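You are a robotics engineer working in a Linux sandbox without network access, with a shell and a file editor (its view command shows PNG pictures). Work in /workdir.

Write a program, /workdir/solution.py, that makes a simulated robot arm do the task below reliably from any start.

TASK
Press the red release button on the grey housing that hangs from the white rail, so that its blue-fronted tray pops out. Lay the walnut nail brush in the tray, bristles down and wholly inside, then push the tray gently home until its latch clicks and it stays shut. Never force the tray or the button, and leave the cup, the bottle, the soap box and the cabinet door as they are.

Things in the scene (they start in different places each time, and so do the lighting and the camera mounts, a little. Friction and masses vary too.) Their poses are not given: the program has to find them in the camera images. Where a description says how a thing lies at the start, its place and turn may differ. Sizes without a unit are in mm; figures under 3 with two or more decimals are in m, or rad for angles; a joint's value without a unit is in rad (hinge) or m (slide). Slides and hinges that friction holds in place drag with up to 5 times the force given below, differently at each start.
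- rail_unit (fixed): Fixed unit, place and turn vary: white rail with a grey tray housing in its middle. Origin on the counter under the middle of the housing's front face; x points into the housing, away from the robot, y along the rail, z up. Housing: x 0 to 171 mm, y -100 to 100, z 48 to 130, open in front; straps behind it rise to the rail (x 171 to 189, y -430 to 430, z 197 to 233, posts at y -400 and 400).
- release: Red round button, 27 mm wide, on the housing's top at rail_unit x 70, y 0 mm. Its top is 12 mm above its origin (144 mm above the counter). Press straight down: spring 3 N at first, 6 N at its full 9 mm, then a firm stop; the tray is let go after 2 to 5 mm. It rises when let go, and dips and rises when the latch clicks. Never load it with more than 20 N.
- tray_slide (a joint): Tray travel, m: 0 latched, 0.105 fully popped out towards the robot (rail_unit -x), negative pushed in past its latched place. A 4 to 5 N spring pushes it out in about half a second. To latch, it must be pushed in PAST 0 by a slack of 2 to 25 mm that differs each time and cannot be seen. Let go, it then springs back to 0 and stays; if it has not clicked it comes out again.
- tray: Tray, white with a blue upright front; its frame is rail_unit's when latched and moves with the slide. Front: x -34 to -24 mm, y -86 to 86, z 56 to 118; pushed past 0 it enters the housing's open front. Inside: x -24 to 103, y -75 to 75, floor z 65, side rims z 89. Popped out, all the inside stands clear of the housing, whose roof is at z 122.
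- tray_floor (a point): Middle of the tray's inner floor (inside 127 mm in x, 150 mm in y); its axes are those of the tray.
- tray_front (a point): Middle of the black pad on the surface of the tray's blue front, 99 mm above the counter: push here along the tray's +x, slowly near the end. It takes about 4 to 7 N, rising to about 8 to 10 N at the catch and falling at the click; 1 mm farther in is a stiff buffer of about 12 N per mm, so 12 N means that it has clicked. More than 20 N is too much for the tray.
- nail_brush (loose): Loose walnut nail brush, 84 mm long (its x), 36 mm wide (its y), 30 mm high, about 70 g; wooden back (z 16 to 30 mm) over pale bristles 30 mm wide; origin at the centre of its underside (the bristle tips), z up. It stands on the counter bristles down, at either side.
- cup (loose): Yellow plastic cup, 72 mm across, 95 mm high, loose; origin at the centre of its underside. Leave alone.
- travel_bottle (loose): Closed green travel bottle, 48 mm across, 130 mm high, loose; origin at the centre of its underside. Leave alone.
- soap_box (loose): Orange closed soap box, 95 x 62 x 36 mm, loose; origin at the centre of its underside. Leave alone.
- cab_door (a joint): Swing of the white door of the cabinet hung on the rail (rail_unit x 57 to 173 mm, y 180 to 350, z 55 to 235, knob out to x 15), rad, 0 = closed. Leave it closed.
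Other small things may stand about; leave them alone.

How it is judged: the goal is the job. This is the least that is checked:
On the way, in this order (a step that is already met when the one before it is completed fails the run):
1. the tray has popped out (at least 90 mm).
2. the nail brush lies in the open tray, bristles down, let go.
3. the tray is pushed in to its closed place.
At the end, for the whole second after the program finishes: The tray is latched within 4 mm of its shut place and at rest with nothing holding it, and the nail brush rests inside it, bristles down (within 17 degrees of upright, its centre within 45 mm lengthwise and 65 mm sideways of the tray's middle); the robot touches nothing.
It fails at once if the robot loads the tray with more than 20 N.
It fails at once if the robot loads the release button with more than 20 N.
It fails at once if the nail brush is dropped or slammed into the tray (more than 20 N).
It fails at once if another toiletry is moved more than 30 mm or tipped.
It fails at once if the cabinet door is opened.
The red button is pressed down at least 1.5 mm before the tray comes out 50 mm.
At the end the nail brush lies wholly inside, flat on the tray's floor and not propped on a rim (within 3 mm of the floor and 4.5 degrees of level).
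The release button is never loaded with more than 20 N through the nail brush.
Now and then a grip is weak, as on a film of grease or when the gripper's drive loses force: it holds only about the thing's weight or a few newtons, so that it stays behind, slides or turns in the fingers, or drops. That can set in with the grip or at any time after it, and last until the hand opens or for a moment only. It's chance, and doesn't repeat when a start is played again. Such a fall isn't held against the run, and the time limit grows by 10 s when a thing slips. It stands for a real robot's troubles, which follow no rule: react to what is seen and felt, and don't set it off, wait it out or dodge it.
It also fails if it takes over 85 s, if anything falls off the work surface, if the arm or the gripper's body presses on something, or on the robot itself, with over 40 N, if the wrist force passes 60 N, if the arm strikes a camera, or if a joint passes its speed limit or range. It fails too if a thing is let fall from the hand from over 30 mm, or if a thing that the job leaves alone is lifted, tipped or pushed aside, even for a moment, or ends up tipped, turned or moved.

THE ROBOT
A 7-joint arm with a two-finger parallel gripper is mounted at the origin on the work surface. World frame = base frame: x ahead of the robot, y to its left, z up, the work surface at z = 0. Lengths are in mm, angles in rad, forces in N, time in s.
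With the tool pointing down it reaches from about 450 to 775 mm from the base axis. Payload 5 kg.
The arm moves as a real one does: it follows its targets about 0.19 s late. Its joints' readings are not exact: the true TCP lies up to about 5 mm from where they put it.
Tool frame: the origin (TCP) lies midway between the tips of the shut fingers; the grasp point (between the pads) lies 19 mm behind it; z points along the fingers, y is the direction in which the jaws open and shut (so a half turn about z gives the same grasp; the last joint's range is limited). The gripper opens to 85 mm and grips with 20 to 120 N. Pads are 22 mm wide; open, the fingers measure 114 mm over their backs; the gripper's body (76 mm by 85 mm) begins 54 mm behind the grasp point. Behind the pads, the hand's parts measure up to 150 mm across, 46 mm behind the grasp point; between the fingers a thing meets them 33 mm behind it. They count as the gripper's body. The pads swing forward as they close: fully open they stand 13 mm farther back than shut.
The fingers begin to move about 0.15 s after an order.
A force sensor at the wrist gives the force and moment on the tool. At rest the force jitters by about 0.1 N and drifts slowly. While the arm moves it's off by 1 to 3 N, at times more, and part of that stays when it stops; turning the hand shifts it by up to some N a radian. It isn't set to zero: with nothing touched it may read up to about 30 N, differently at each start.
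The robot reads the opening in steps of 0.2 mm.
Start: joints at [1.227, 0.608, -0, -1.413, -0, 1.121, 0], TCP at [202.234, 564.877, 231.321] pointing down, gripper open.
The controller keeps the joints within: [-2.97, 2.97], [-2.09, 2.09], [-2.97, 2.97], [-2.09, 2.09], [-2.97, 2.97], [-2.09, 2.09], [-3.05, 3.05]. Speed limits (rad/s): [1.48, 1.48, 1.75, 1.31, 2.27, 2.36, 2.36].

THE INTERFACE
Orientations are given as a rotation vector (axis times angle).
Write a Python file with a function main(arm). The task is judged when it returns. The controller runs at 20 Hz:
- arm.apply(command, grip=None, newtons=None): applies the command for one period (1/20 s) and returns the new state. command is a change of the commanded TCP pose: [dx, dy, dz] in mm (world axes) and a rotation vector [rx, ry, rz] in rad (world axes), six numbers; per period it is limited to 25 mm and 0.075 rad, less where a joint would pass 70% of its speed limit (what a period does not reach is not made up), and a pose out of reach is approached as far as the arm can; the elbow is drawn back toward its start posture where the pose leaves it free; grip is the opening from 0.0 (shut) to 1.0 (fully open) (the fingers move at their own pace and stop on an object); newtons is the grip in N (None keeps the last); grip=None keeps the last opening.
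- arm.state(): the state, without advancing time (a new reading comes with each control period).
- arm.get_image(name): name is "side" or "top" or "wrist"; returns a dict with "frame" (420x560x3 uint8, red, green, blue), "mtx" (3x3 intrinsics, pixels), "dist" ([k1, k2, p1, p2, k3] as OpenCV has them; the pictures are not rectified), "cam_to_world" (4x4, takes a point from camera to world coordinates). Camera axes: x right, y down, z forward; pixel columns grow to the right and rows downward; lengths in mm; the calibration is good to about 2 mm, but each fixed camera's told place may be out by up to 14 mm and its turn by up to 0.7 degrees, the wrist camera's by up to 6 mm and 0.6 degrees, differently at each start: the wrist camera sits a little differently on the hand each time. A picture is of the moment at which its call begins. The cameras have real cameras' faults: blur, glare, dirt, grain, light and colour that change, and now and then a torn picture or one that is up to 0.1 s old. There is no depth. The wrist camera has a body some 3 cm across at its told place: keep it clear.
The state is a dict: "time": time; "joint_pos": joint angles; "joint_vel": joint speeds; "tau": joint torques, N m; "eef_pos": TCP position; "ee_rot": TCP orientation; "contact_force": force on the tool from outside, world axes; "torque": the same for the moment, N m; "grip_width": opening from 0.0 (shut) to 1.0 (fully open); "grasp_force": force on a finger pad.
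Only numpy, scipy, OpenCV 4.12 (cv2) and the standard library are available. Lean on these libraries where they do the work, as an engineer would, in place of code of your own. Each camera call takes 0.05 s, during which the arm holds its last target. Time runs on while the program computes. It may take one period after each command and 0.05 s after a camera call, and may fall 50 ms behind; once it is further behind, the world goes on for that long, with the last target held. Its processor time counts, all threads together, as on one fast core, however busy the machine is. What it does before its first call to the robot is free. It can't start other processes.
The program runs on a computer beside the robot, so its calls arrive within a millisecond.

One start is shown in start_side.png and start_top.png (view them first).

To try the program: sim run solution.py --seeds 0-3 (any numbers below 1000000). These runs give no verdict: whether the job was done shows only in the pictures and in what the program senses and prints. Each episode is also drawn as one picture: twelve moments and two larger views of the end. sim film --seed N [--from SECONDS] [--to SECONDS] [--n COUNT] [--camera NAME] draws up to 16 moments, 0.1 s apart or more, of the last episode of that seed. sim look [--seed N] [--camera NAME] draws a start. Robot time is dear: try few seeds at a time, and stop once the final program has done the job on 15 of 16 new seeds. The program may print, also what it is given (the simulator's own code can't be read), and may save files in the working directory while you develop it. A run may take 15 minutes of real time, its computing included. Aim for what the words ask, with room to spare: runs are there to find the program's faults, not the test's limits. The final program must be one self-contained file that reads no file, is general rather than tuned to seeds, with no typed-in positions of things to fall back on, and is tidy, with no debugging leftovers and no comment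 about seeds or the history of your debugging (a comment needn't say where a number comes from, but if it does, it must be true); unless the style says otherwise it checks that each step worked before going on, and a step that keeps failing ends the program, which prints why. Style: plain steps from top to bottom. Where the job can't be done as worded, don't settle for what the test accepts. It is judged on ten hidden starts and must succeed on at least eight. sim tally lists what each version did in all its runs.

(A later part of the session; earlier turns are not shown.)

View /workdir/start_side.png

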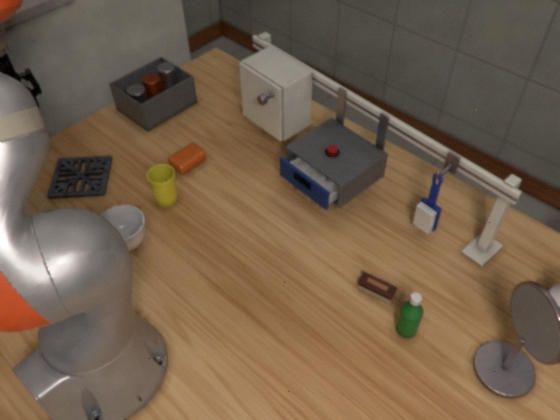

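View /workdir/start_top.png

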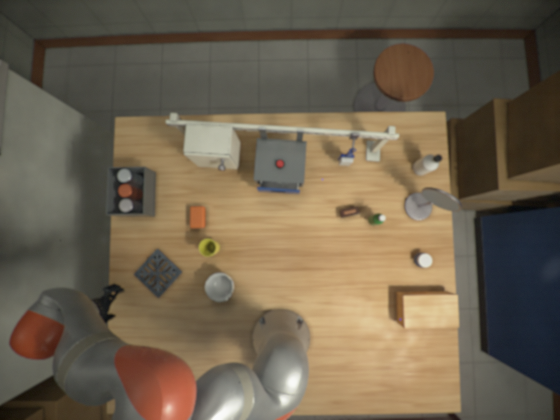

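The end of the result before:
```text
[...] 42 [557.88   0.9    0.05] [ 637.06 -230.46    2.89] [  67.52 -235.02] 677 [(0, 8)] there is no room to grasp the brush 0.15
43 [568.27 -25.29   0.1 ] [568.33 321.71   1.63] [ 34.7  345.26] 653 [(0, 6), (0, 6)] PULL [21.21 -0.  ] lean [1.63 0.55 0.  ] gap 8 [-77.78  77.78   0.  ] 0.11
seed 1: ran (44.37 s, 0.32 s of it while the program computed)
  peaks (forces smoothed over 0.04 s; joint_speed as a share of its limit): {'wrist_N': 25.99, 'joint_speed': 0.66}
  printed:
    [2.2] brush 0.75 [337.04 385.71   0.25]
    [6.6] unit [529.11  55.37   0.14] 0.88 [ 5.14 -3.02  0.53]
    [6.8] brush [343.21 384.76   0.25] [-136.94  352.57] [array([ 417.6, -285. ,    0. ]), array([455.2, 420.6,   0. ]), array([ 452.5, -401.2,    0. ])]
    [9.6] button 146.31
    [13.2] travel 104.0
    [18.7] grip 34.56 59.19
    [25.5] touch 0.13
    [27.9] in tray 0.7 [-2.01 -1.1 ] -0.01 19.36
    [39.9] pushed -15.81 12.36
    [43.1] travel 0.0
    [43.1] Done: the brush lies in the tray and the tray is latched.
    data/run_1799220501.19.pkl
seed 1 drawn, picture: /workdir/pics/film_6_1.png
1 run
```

View /workdir/pics/film_6_1.png

```bash
cd /workdir; python3 -c "import matplotlib; print(matplotlib.__version__)"; cat > show.py <<'E'
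import sys,pickle,glob,cv2,numpy as np
np.set_printoptions(precision=2,suppress=True,linewidth=170)
f=sys.argv[1] if sys.argv[1].endswith('pkl') else sorted(glob.glob('data/run_*'))[int(sys.argv[1])]
log,ims=pickle.load(open(f,'rb'))
w=[i for i in ims if i['name']=='wrist'][2::3]
t=[cv2.putText(i['frame'][:,:,::-1].copy(),f"{i['state']['time']:.1f}",(5,410),0,.7,(255,255,255)) for i in w]
while len(t)%3:t.append(t[0]*0)
cv2.imwrite('m1.png',np.vstack([np.hstack(t[i:i+3]) for i in range(0,len(t),3)]))
for a in sys.argv[2:]:
    a,b,*k=map(float,a.split(':'));print()
    L=[(c,g,s) for c,g,s in log if a<=s['time']<=b];f0=L[0][2]['contact_force']
    for c,g,s in L[::int(k[0]) if k else 1]: print(f"{s['time']:.2f}",c[:3],s['eef_pos'],s['contact_force']-f0,round(s['grip_width']*85,1),round(s['grasp_force'],1))
E
python3 show.py -1 8.6:10.6 17.4:20.2:3 24.1:26.2 30.6:38.5:4 38.5:40.8
```

View /workdir/m1.png

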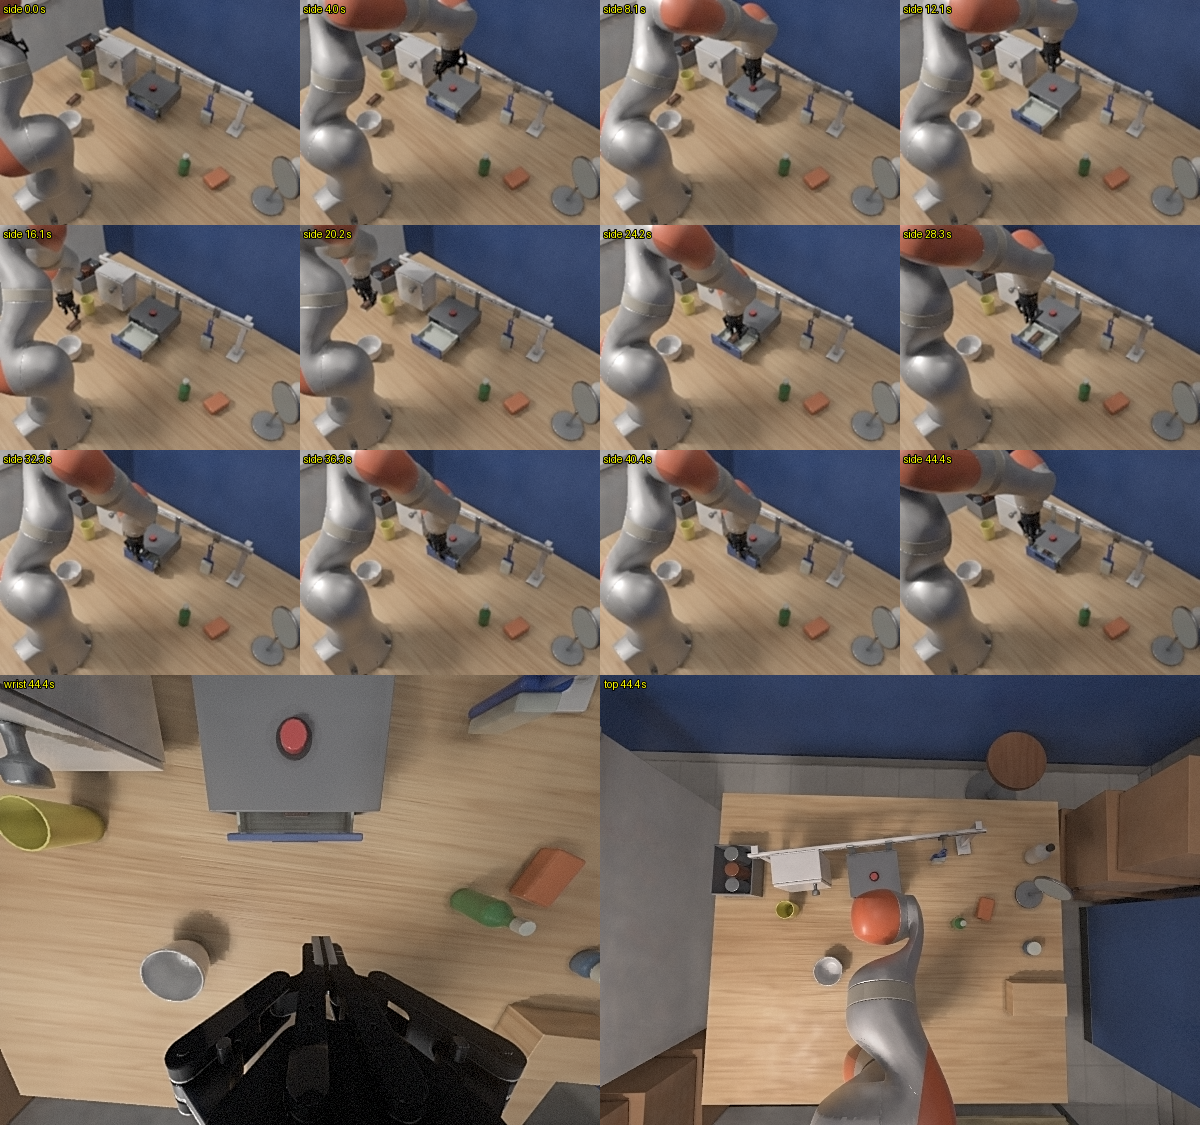

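```text

8.62 [0. 0. 0.] [598.39  65.39 154.03] [0. 0. 0.] 0.0 0.0
8.67 [ 0.   0.  -0.5] [598.4   65.37 154.02] [-0.07  0.07  0.09] 0.0 0.0
8.72 [ 0.   0.  -0.5] [598.41  65.37 153.97] [-0.01  0.04 -0.02] 0.0 0.0
8.77 [ 0.   0.  -0.5] [598.41  65.37 153.8 ] [ 0.22 -0.01  0.13] 0.0 0.0
8.82 [ 0.   0.  -0.5] [598.41  65.37 153.5 ] [ 0.02 -0.12  0.19] 0.0 0.0
8.87 [ 0.   0.  -0.5] [598.41  65.38 153.14] [-0.11 -0.    0.25] 0.0 0.0
8.92 [ 0.   0.  -0.5] [598.41  65.38 152.7 ] [-0.26  0.12 -0.  ] 0.0 0.0
8.97 [ 0.   0.  -0.5] [598.4   65.36 152.24] [ 0.02 -0.04 -0.09] 0.0 0.0
9.02 [ 0.   0.  -0.5] [598.39  65.36 151.77] [ 0.12 -0.09 -0.27] 0.0 0.0
9.07 [ 0.   0.  -0.5] [598.4   65.38 151.28] [ 0.19  0.07 -0.09] 0.0 0.0
9.12 [ 0.   0.  -0.5] [598.39  65.38 150.79] [ 0.13 -0.17  0.05] 0.0 0.0
9.17 [ 0.   0.  -0.5] [598.4   65.36 150.3 ] [ 0.13 -0.24  0.02] 0.0 0.0
9.22 [ 0.   0.  -0.5] [598.4   65.37 149.81] [0.3  0.03 0.23] 0.0 0.0
9.27 [ 0.   0.  -0.5] [598.4   65.36 149.29] [ 0.23  0.22 -0.1 ] 0.0 0.0
9.32 [ 0.   0.  -0.5] [598.4   65.38 148.81] [ 0.1   0.31 -0.07] 0.0 0.0
9.37 [ 0.   0.  -0.5] [598.41  65.37 148.31] [ 0.2  -0.04  0.06] 0.0 0.0
9.42 [ 0.   0.  -0.5] [598.41  65.38 147.81] [ 0.08  0.18 -0.17] 0.0 0.0
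9.47 [ 0.   0.  -0.5] [598.4   65.37 147.31] [ 0.26  0.08 -0.14] 0.0 0.0
9.52 [ 0.   0.  -0.5] [598.39  65.35 146.8 ] [0.18 0.08 0.09] 0.0 0.0
9.57 [ 0.   0.  -0.5] [598.4   65.37 146.31] [ 0.08 -0.1   2.13] 0.0 1.3
9.62 [0.   0.   1.81] [598.41  65.37 145.87] [-0.74  0.07  3.31] 0.0 1.6
9.67 [ 0.    0.   -0.06] [598.4   65.36 145.59] [-0.16 -0.03  2.75] 0.0 1.6
9.72 [ 0.    0.   -0.18] [598.37  65.36 145.71] [-0.55 -0.08  2.73] 0.0 1.3
9.77 [ 0.    0.   -0.28] [598.37  65.35 145.88] [-0.86 -0.11  2.85] 0.0 1.2
9.82 [ 0.    0.   -0.36] [598.38  65.35 145.99] [-1.05 -0.1   2.7 ] 0.0 1.2
9.87 [ 0.    0.   -0.44] [598.4   65.36 145.92] [-1.02 -0.25  3.08] 0.0 1.4
9.92 [ 0.    0.   -0.49] [598.41  65.36 145.79] [-1.12 -0.2   3.25] 0.0 1.6
9.97 [ 0.    0.   -0.54] [598.41  65.36 145.53] [-1.11 -0.26  3.12] 0.0 1.6
10.02 [ 0.    0.   -0.57] [598.42  65.37 145.18] [-0.9  -0.05  2.99] 0.0 1.6
10.07 [ 0.    0.   -0.58] [598.41  65.35 144.74] [-0.48 -0.12  2.77] 0.0 1.4
10.12 [ 0.    0.   -0.58] [598.42  65.36 144.26] [-0.21 -0.23  2.12] 0.0 1.0
10.17 [ 0.    0.   -0.57] [598.44  65.37 143.72] [ 0.32 -0.01  1.34] 0.0 0.5
10.22 [ 0.    0.   -0.54] [598.42  65.39 143.14] [ 0.54 -0.21 -0.08] 0.0 0.0
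10.27 [ 0.    0.   -0.49] [598.4   65.36 142.58] [-0.39 -0.41  3.66] 0.0 2.0
10.32 [ 0.    0.   -0.44] [598.41  65.37 142.11] [-0.83 -0.36  3.95] 0.0 2.0
10.37 [ 0.    0.   -0.36] [598.41  65.36 141.6 ] [-0.99 -0.3   4.09] 0.0 2.0
10.42 [ 0.    0.   -0.28] [598.4   65.37 141.11] [-1.04 -0.15  4.11] 0.0 2.1
10.47 [ 0.    0.   -0.18] [598.41  65.36 140.68] [-0.95 -0.16  4.35] 0.0 2.2
10.52 [ 0.    0.   -0.06] [598.41  65.37 140.29] [-0.9  -0.26  4.53] 0.0 2.2
10.57 [0. 0. 0.] [598.42  65.37 140.01] [-1.06 -0.03  4.29] 0.0 2.3

17.42 [ 0.    0.   -1.96] [343.48 384.85  27.39] [0. 0. 0.] 55.9 0.0
17.57 [ 0.    0.   -1.42] [343.47 384.85  21.3 ] [-0.04  0.25 -0.01] 55.9 0.0
17.72 [ 0.    0.   -0.55] [343.46 384.81  16.31] [ 0.32  0.59 -0.15] 55.9 0.0
17.87 [0. 0. 0.] [343.45 384.8   13.39] [0.46 0.28 0.21] 55.9 0.0
18.02 [0. 0. 0.] [343.45 384.83  12.52] [-0.04  0.18  0.2 ] 55.9 0.0
18.17 [0. 0. 0.] [343.46 384.83  12.34] [0.04 0.09 0.09] 50.2 0.0
18.32 [0. 0. 0.] [343.57 384.94  12.57] [-1.21 -1.39 13.19] 34.6 59.2
18.47 [0. 0. 0.] [343.55 384.95  12.56] [-1.49 -1.54 13.67] 34.6 59.2
18.62 [0. 0. 0.] [343.56 384.96  12.56] [-1.35 -1.36 13.58] 34.6 59.2
18.77 [0.   0.   0.83] [343.57 384.94  12.57] [-1.41 -1.3  13.69] 34.6 59.2
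18.92 [0.   0.   5.04] [343.42 384.76  13.92] [ 0.07 -0.16 -1.59] 34.6 59.8
19.07 [0.   0.   7.93] [343.4  384.74  23.51] [-0.26 -0.24 -2.1 ] 34.6 59.8
19.22 [0.   0.   9.48] [343.5  384.85  42.46] [ 0.31 -0.07 -1.35] 34.6 59.8
19.37 [0.  0.  9.7] [343.62 384.97  67.89] [ 0.22 -0.45 -1.28] 34.6 59.8
19.52 [0.   0.   8.59] [343.71 385.06  96.08] [ 0.01  0.44 -0.84] 34.6 59.8
19.67 [0.   0.   6.15] [343.74 385.07 123.05] [-0.9  -0.23 -0.31] 34.6 59.8
19.82 [0.   0.   2.38] [343.67 385.06 144.85] [ 0.65 -0.24 -0.02] 34.6 59.8
19.97 [ 0.6  -1.66  0.  ] [343.63 384.93 157.54] [0.14 0.47 0.12] 34.6 59.8
20.12 [ 1.67 -4.63  0.  ] [344.45 382.25 161.32] [-0.4   1.16 -0.68] 34.6 59.8

24.12 [ 0.   0.  -0.3] [465.51  46.23  85.15] [0. 0. 0.] 34.6 59.8
24.17 [ 0.   0.  -0.3] [465.5   46.21  84.97] [-0.23  0.2   0.23] 34.6 59.8
24.22 [ 0.   0.  -0.3] [465.51  46.22  84.75] [-0.21  0.27  0.16] 34.6 59.8
24.27 [ 0.   0.  -0.3] [465.51  46.22  84.5 ] [-0.2   0.03  0.24] 34.6 59.8
24.32 [ 0.   0.  -0.3] [465.49  46.21  84.21] [-0.18 -0.18  0.13] 34.6 59.8
24.37 [ 0.   0.  -0.3] [465.5   46.21  83.94] [-0.12  0.16 -0.02] 34.6 59.8
24.42 [ 0.   0.  -0.3] [465.49  46.21  83.64] [-0.23  0.22  0.02] 34.6 59.8
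24.47 [ 0.   0.  -0.3] [465.5   46.22  83.35] [-0.27  0.08  0.06] 34.6 59.8
24.52 [ 0.   0.  -0.3] [465.5   46.22  83.05] [-0.03  0.32 -0.2 ] 34.6 59.8
24.57 [ 0.   0.  -0.3] [465.51  46.22  82.76] [-0.27  0.09  0.09] 34.6 59.8
24.62 [ 0.   0.  -0.3] [465.5   46.24  82.46] [-0.14  0.17 -0.03] 34.6 59.8
24.67 [ 0.   0.  -0.3] [465.48  46.23  82.15] [-0.09  0.25  0.1 ] 34.6 59.8
24.72 [ 0.   0.  -0.3] [465.51  46.23  81.86] [-0.13  0.39  0.09] 34.6 59.8
24.77 [ 0.   0.  -0.3] [465.49  46.23  81.55] [0.06 0.11 0.07] 34.6 59.8
24.82 [ 0.   0.  -0.3] [465.5   46.22  81.26] [-0.21  0.19  0.12] 34.6 59.8
24.87 [ 0.   0.  -0.3] [465.5   46.23  80.96] [-0.17  0.05  0.19] 34.6 59.8
24.92 [ 0.   0.  -0.3] [465.51  46.21  80.66] [-0.15  0.18  0.12] 34.6 59.8
24.97 [ 0.   0.  -0.3] [465.51  46.22  80.37] [-0.02  0.08 -0.19] 34.6 59.8
25.02 [ 0.   0.  -0.3] [465.5   46.22  80.06] [ 0.02 -0.04  0.09] 34.6 59.8
25.07 [ 0.   0.  -0.3] [465.5   46.23  79.76] [-0.01 -0.02  0.07] 34.6 59.8
25.12 [ 0.   0.  -0.3] [465.51  46.22  79.47] [0.06 0.07 0.24] 34.6 59.8
25.17 [ 0.   0.  -0.3] [465.5   46.21  79.15] [-0.01  0.13  0.29] 34.6 59.8
25.22 [ 0.   0.  -0.3] [465.49  46.22  78.85] [-0.03  0.34  0.22] 34.6 59.8
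25.27 [ 0.   0.  -0.3] [465.49  46.22  78.56] [-0.    0.15  0.31] 34.6 59.8
25.32 [ 0.   0.  -0.3] [465.5   46.22  78.26] [0.03 0.23 0.31] 34.6 59.8
25.37 [ 0.   0.  -0.3] [465.49  46.22  77.96] [-0.14  0.18  0.01] 34.6 59.8
25.42 [ 0.   0.  -0.3] [465.51  46.23  77.66] [-0.36  0.21  0.17] 34.6 59.8
25.47 [ 0.   0.  -0.3] [465.53  46.25  77.44] [-3.17  0.27 16.14] 34.6 61.6
25.52 [0.   0.   1.13] [465.59  46.25  77.34] [-4.77  0.3  27.69] 34.6 63.0
25.57 [0. 0. 0.] [465.76  46.26  77.34] [-4.31  0.3  27.5 ] 34.6 63.1
25.62 [0. 0. 0.] [465.71  46.24  77.4 ] [-3.6   0.2  19.37] 34.6 62.0
25.67 [0. 0. 0.] [465.63  46.24  77.45] [-3.48 -0.09 15.06] 34.6 61.5
25.72 [0. 0. 0.] [465.59  46.25  77.37] [-0.28  0.27  0.67] 40.4 0.0
25.77 [0. 0. 0.] [465.55  46.24  77.36] [-0.01  0.3   1.19] 47.7 0.0
25.82 [0. 0. 0.] [465.52  46.22  77.37] [-0.07  0.22  1.15] 54.9 0.0
25.87 [0. 0. 0.] [465.54  46.23  77.4 ] [-0.06  0.37  0.9 ] 55.9 0.0
25.92 [0. 0. 0.] [465.53  46.23  77.41] [0.02 0.26 0.96] 55.9 0.0
25.97 [0. 0. 0.] [465.53  46.22  77.43] [0.02 0.35 1.05] 55.9 0.0
26.02 [0. 0. 0.] [465.53  46.22  77.42] [-0.05  0.29  0.92] 55.9 0.0
26.07 [0. 0. 0.] [465.52  46.24  77.42] [-0.05  0.24  0.99] 55.9 0.0
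26.12 [0.   0.   1.69] [465.54  46.23  77.44] [0.09 0.2  0.92] 55.9 0.0
26.17 [0.   0.   4.81] [465.51  46.22  77.58] [-0.02  0.35  0.48] 55.9 0.0

30.62 [2.23 0.32 0.  ] [397.73  36.41 102.08] [0. 0. 0.] 0.0 2.4
30.82 [2.23 0.32 0.  ] [406.62  37.68 102.06] [-0.26 -0.44 -0.67] 0.0 2.5
31.02 [2.23 0.32 0.  ] [415.51  38.96 102.04] [-0.48 -0.45 -1.66] 0.0 2.6
31.22 [2.23 0.32 0.  ] [424.34  40.2  102.06] [-0.59 -0.62 -1.07] 0.0 2.7
31.42 [2.23 0.32 0.  ] [433.32  41.42 102.06] [-0.35 -2.03 -0.09] 0.0 2.7
31.62 [2.23 0.32 0.  ] [442.28  42.61 102.09] [-0.25 -3.21  0.97] 0.0 2.8
31.82 [2.23 0.32 0.  ] [451.25  43.88 102.13] [-0.65 -3.65  3.42] 0.0 2.8
32.02 [1.61 0.23 0.  ] [460.05  45.14 102.15] [-0.23 -3.91  3.92] 0.0 2.9
32.22 [1.05 0.15 0.  ] [467.18  46.14 102.16] [-0.45 -3.84  4.57] 0.0 2.8
32.42 [0.69 0.1  0.  ] [472.04  46.84 102.16] [-0.23 -3.16  4.79] 0.0 2.8
32.62 [0.45 0.07 0.  ] [475.2   47.32 102.16] [-1.23 -3.82  5.86] 0.0 3.2
32.82 [0.3  0.04 0.  ] [477.3   47.59 102.18] [-0.82 -3.75  5.88] 0.0 3.2
33.02 [0.2  0.03 0.  ] [478.71  47.77 102.18] [-1.06 -4.28  6.38] 0.0 3.2
33.22 [0.15 0.02 0.  ] [479.61  47.9  102.19] [-0.98 -4.29  6.22] 0.0 3.2
33.42 [0.15 0.02 0.  ] [480.27  47.99 102.18] [-0.96 -4.45  6.09] 0.0 3.2
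33.62 [0.15 0.02 0.  ] [480.87  48.07 102.18] [-1.03 -4.46  6.31] 0.0 3.2
33.82 [0.15 0.02 0.  ] [481.47  48.15 102.19] [-0.82 -4.45  6.21] 0.0 3.2
34.02 [0.15 0.02 0.  ] [482.07  48.23 102.19] [-0.85 -4.71  6.17] 0.0 3.2
34.22 [0.15 0.02 0.  ] [482.66  48.31 102.19] [-0.91 -4.78  6.35] 0.0 3.2
34.42 [0.15 0.02 0.  ] [483.24  48.41 102.19] [-1.09 -4.15  6.06] 0.0 3.2
34.62 [0.15 0.02 0.  ] [483.84  48.5  102.19] [-1.   -4.2   6.44] 0.0 3.2
34.82 [0.15 0.02 0.  ] [484.42  48.59 102.18] [-0.83 -4.51  6.07] 0.0 3.2
35.02 [0.15 0.02 0.  ] [485.02  48.66 102.17] [-0.84 -4.63  6.35] 0.0 3.2
35.22 [0.15 0.02 0.  ] [485.53  48.72 102.18] [-2.59 -4.79  8.  ] 0.0 4.0
35.42 [0.15 0.02 0.  ] [486.09  48.8  102.18] [-2.76 -4.73  8.09] 0.0 4.1
35.62 [0.15 0.02 0.  ] [486.68  48.88 102.18] [-2.85 -4.94  8.26] 0.0 4.2
35.82 [0.15 0.02 0.  ] [487.26  48.97 102.18] [-3.06 -5.1   8.52] 0.0 4.2
36.02 [0.15 0.02 0.  ] [487.85  49.06 102.18] [-3.16 -5.13  8.83] 0.0 4.3
36.22 [0.15 0.02 0.  ] [488.44  49.1  102.18] [-3.34 -5.33  8.76] 0.0 4.4
36.42 [0.15 0.02 0.  ] [489.03  49.19 102.18] [-3.26 -5.73  9.01] 0.0 4.4
36.62 [0.15 0.02 0.  ] [489.62  49.28 102.18] [-3.09 -5.54  8.68] 0.0 4.3
36.82 [0.15 0.02 0.  ] [490.3   49.35 102.19] [-1.86 -5.58  7.57] 0.0 3.7
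37.02 [0.15 0.02 0.  ] [490.93  49.49 102.17] [-1.01 -4.72  5.98] 0.0 3.3
37.22 [0.15 0.02 0.  ] [491.54  49.62 102.16] [-0.41 -4.1   4.88] 0.0 3.0
37.42 [0.15 0.02 0.  ] [492.16  49.73 102.16] [-0.17 -3.71  4.79] 0.0 2.9
37.62 [0.15 0.02 0.  ] [492.76  49.79 102.16] [-0.16 -3.8   4.87] 0.0 2.9
37.82 [0.15 0.02 0.  ] [493.35  49.88 102.16] [-0.33 -3.94  4.78] 0.0 2.9
38.02 [0.15 0.02 0.  ] [493.96  49.96 102.17] [-0.22 -3.97  4.92] 0.0 2.9
38.22 [0.15 0.02 0.  ] [494.57  50.08 102.17] [ 0.23 -3.16  4.3 ] 0.0 2.6
38.42 [0.15 0.02 0.  ] [495.2   50.23 102.17] [-0.13 -3.04  4.04] 0.0 2.8

38.52 [0.15 0.02 0.  ] [495.43  50.26 102.15] [0. 0. 0.] 0.0 2.8
38.57 [0.15 0.02 0.  ] [495.59  50.27 102.16] [-0.03 -0.1  -0.02] 0.0 2.8
38.62 [0.15 0.02 0.  ] [495.73  50.31 102.17] [-0.09  0.1  -0.  ] 0.0 2.8
38.67 [0.15 0.02 0.  ] [495.88  50.31 102.15] [-0.11  0.14  0.13] 0.0 2.8
38.72 [0.15 0.02 0.  ] [496.03  50.33 102.16] [-0.15  0.17  0.35] 0.0 2.8
38.77 [0.15 0.02 0.  ] [496.18  50.35 102.16] [-0.16  0.09  0.46] 0.0 2.8
38.82 [0.15 0.02 0.  ] [496.33  50.38 102.16] [-0.14 -0.06  0.34] 0.0 2.8
38.87 [0.15 0.02 0.  ] [496.47  50.39 102.15] [-0.17  0.08 -0.09] 0.0 2.8
38.92 [0.15 0.02 0.  ] [496.62  50.42 102.16] [-0.27 -0.02  0.15] 0.0 2.8
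38.97 [0.15 0.02 0.  ] [496.77  50.42 102.16] [-0.18 -0.15  0.33] 0.0 2.8
39.02 [0.15 0.02 0.  ] [496.93  50.47 102.17] [-0.32 -0.03  0.26] 0.0 2.8
39.07 [0.15 0.02 0.  ] [497.08  50.48 102.16] [-0.22 -0.08  0.29] 0.0 2.8
39.12 [0.15 0.02 0.  ] [497.22  50.49 102.16] [-0.27  0.    0.38] 0.0 2.8
39.17 [0.15 0.02 0.  ] [497.37  50.51 102.17] [-0.32  0.08  0.18] 0.0 2.8
39.22 [0.15 0.02 0.  ] [497.52  50.55 102.16] [-0.42  0.08  0.43] 0.0 2.8
39.27 [0.15 0.02 0.  ] [497.67  50.56 102.17] [-0.36 -0.03  0.39] 0.0 2.8
39.32 [0.15 0.02 0.  ] [497.82  50.57 102.17] [-0.28 -0.08  0.23] 0.0 2.8
39.37 [0.15 0.02 0.  ] [497.97  50.59 102.16] [-0.2  -0.18  0.34] 0.0 2.8
39.42 [0.15 0.02 0.  ] [498.13  50.61 102.18] [-0.44 -0.15  0.36] 0.0 2.8
39.47 [0.15 0.02 0.  ] [498.27  50.65 102.16] [-0.46 -0.11  0.41] 0.0 2.8
39.52 [0.15 0.02 0.  ] [498.42  50.65 102.18] [-0.33 -0.31  0.46] 0.0 2.8
39.57 [0.15 0.02 0.  ] [498.55  50.66 102.17] [-1.14 -0.29  0.97] 0.0 3.2
39.62 [0.15 0.02 0.  ] [498.62  50.67 102.16] [-1.73 -0.59  1.82] 0.0 3.6
39.67 [0.15 0.02 0.  ] [498.72  50.71 102.15] [-2.7  -0.46  2.57] 0.0 4.0
39.72 [0.15 0.02 0.  ] [498.83  50.72 102.16] [-3.53 -0.66  3.33] 0.0 4.4
39.77 [0.15 0.02 0.  ] [498.9   50.71 102.15] [-4.28 -0.75  3.99] 0.0 4.8
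39.82 [0.15 0.02 0.  ] [499.    50.73 102.15] [-5.31 -0.94  4.78] 0.0 5.2
39.87 [0.15 0.02 0.  ] [499.08  50.74 102.14] [-6.16 -1.22  5.59] 0.0 5.6
39.92 [-1.98 -0.29  0.  ] [499.18  50.77 102.15] [-6.93 -1.25  6.27] 0.0 6.1
39.97 [-0.17 -0.02  0.  ] [499.17  50.76 102.15] [-4.84 -0.93  5.04] 0.0 5.3
40.02 [-0.49 -0.07  0.  ] [498.88  50.71 102.16] [-2.45 -0.58  2.3 ] 0.0 3.9
40.07 [-0.78 -0.11  0.  ] [498.56  50.67 102.17] [ 0.27 -0.2   0.09] 0.0 2.5
40.12 [-1.04 -0.15  0.  ] [498.18  50.63 102.18] [ 0.52  0.22 -0.65] 0.0 2.3
40.17 [-1.26 -0.18  0.  ] [497.58  50.55 102.17] [ 0.74  0.31 -0.66] 0.0 2.3
40.22 [-1.46 -0.21  0.  ] [496.79  50.45 102.16] [ 0.87  0.65 -0.82] 0.0 2.2
40.27 [-1.62 -0.23  0.  ] [495.8   50.29 102.14] [ 1.23  0.55 -2.01] 0.0 2.2
40.32 [-1.75 -0.25  0.  ] [494.69  50.15 102.14] [ 1.09  0.62 -2.13] 0.0 2.2
40.37 [-1.84 -0.27  0.  ] [493.37  49.97 102.13] [ 1.93  1.75 -2.  ] 0.0 1.7
40.42 [-1.91 -0.28  0.  ] [491.96  49.83 102.16] [ 2.16  2.26 -2.05] 0.0 1.6
40.47 [-1.94 -0.28  0.  ] [490.34  49.63 102.16] [ 2.1   2.24 -2.55] 0.0 1.6
40.52 [-1.94 -0.28  0.  ] [488.61  49.39 102.16] [ 2.03  2.66 -3.1 ] 0.0 1.6
40.57 [-1.91 -0.28  0.  ] [486.8   49.16 102.16] [ 1.9   2.63 -3.24] 0.0 1.6
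40.62 [-1.84 -0.27  0.  ] [484.93  48.9  102.14] [ 2.05  2.96 -3.54] 0.0 1.6
40.67 [-1.75 -0.25  0.  ] [483.24  48.7  102.21] [ 4.59  5.04 -1.04] 0.0 0.0
40.72 [-1.62 -0.23  0.  ] [481.53  48.51 102.28] [ 4.89  5.35 -1.02] 0.0 0.0
40.77 [-1.46 -0.21  0.  ] [479.74  48.27 102.29] [ 4.77  5.76 -0.77] 0.0 0.0
Traceback (most recent call last):
  File "<string>", line 1, in <module>
    import matplotlib; print(matplotlib.__version__)
    ^^^^^^^^^^^^^^^^^
ModuleNotFoundError: No module named 'matplotlib'
```

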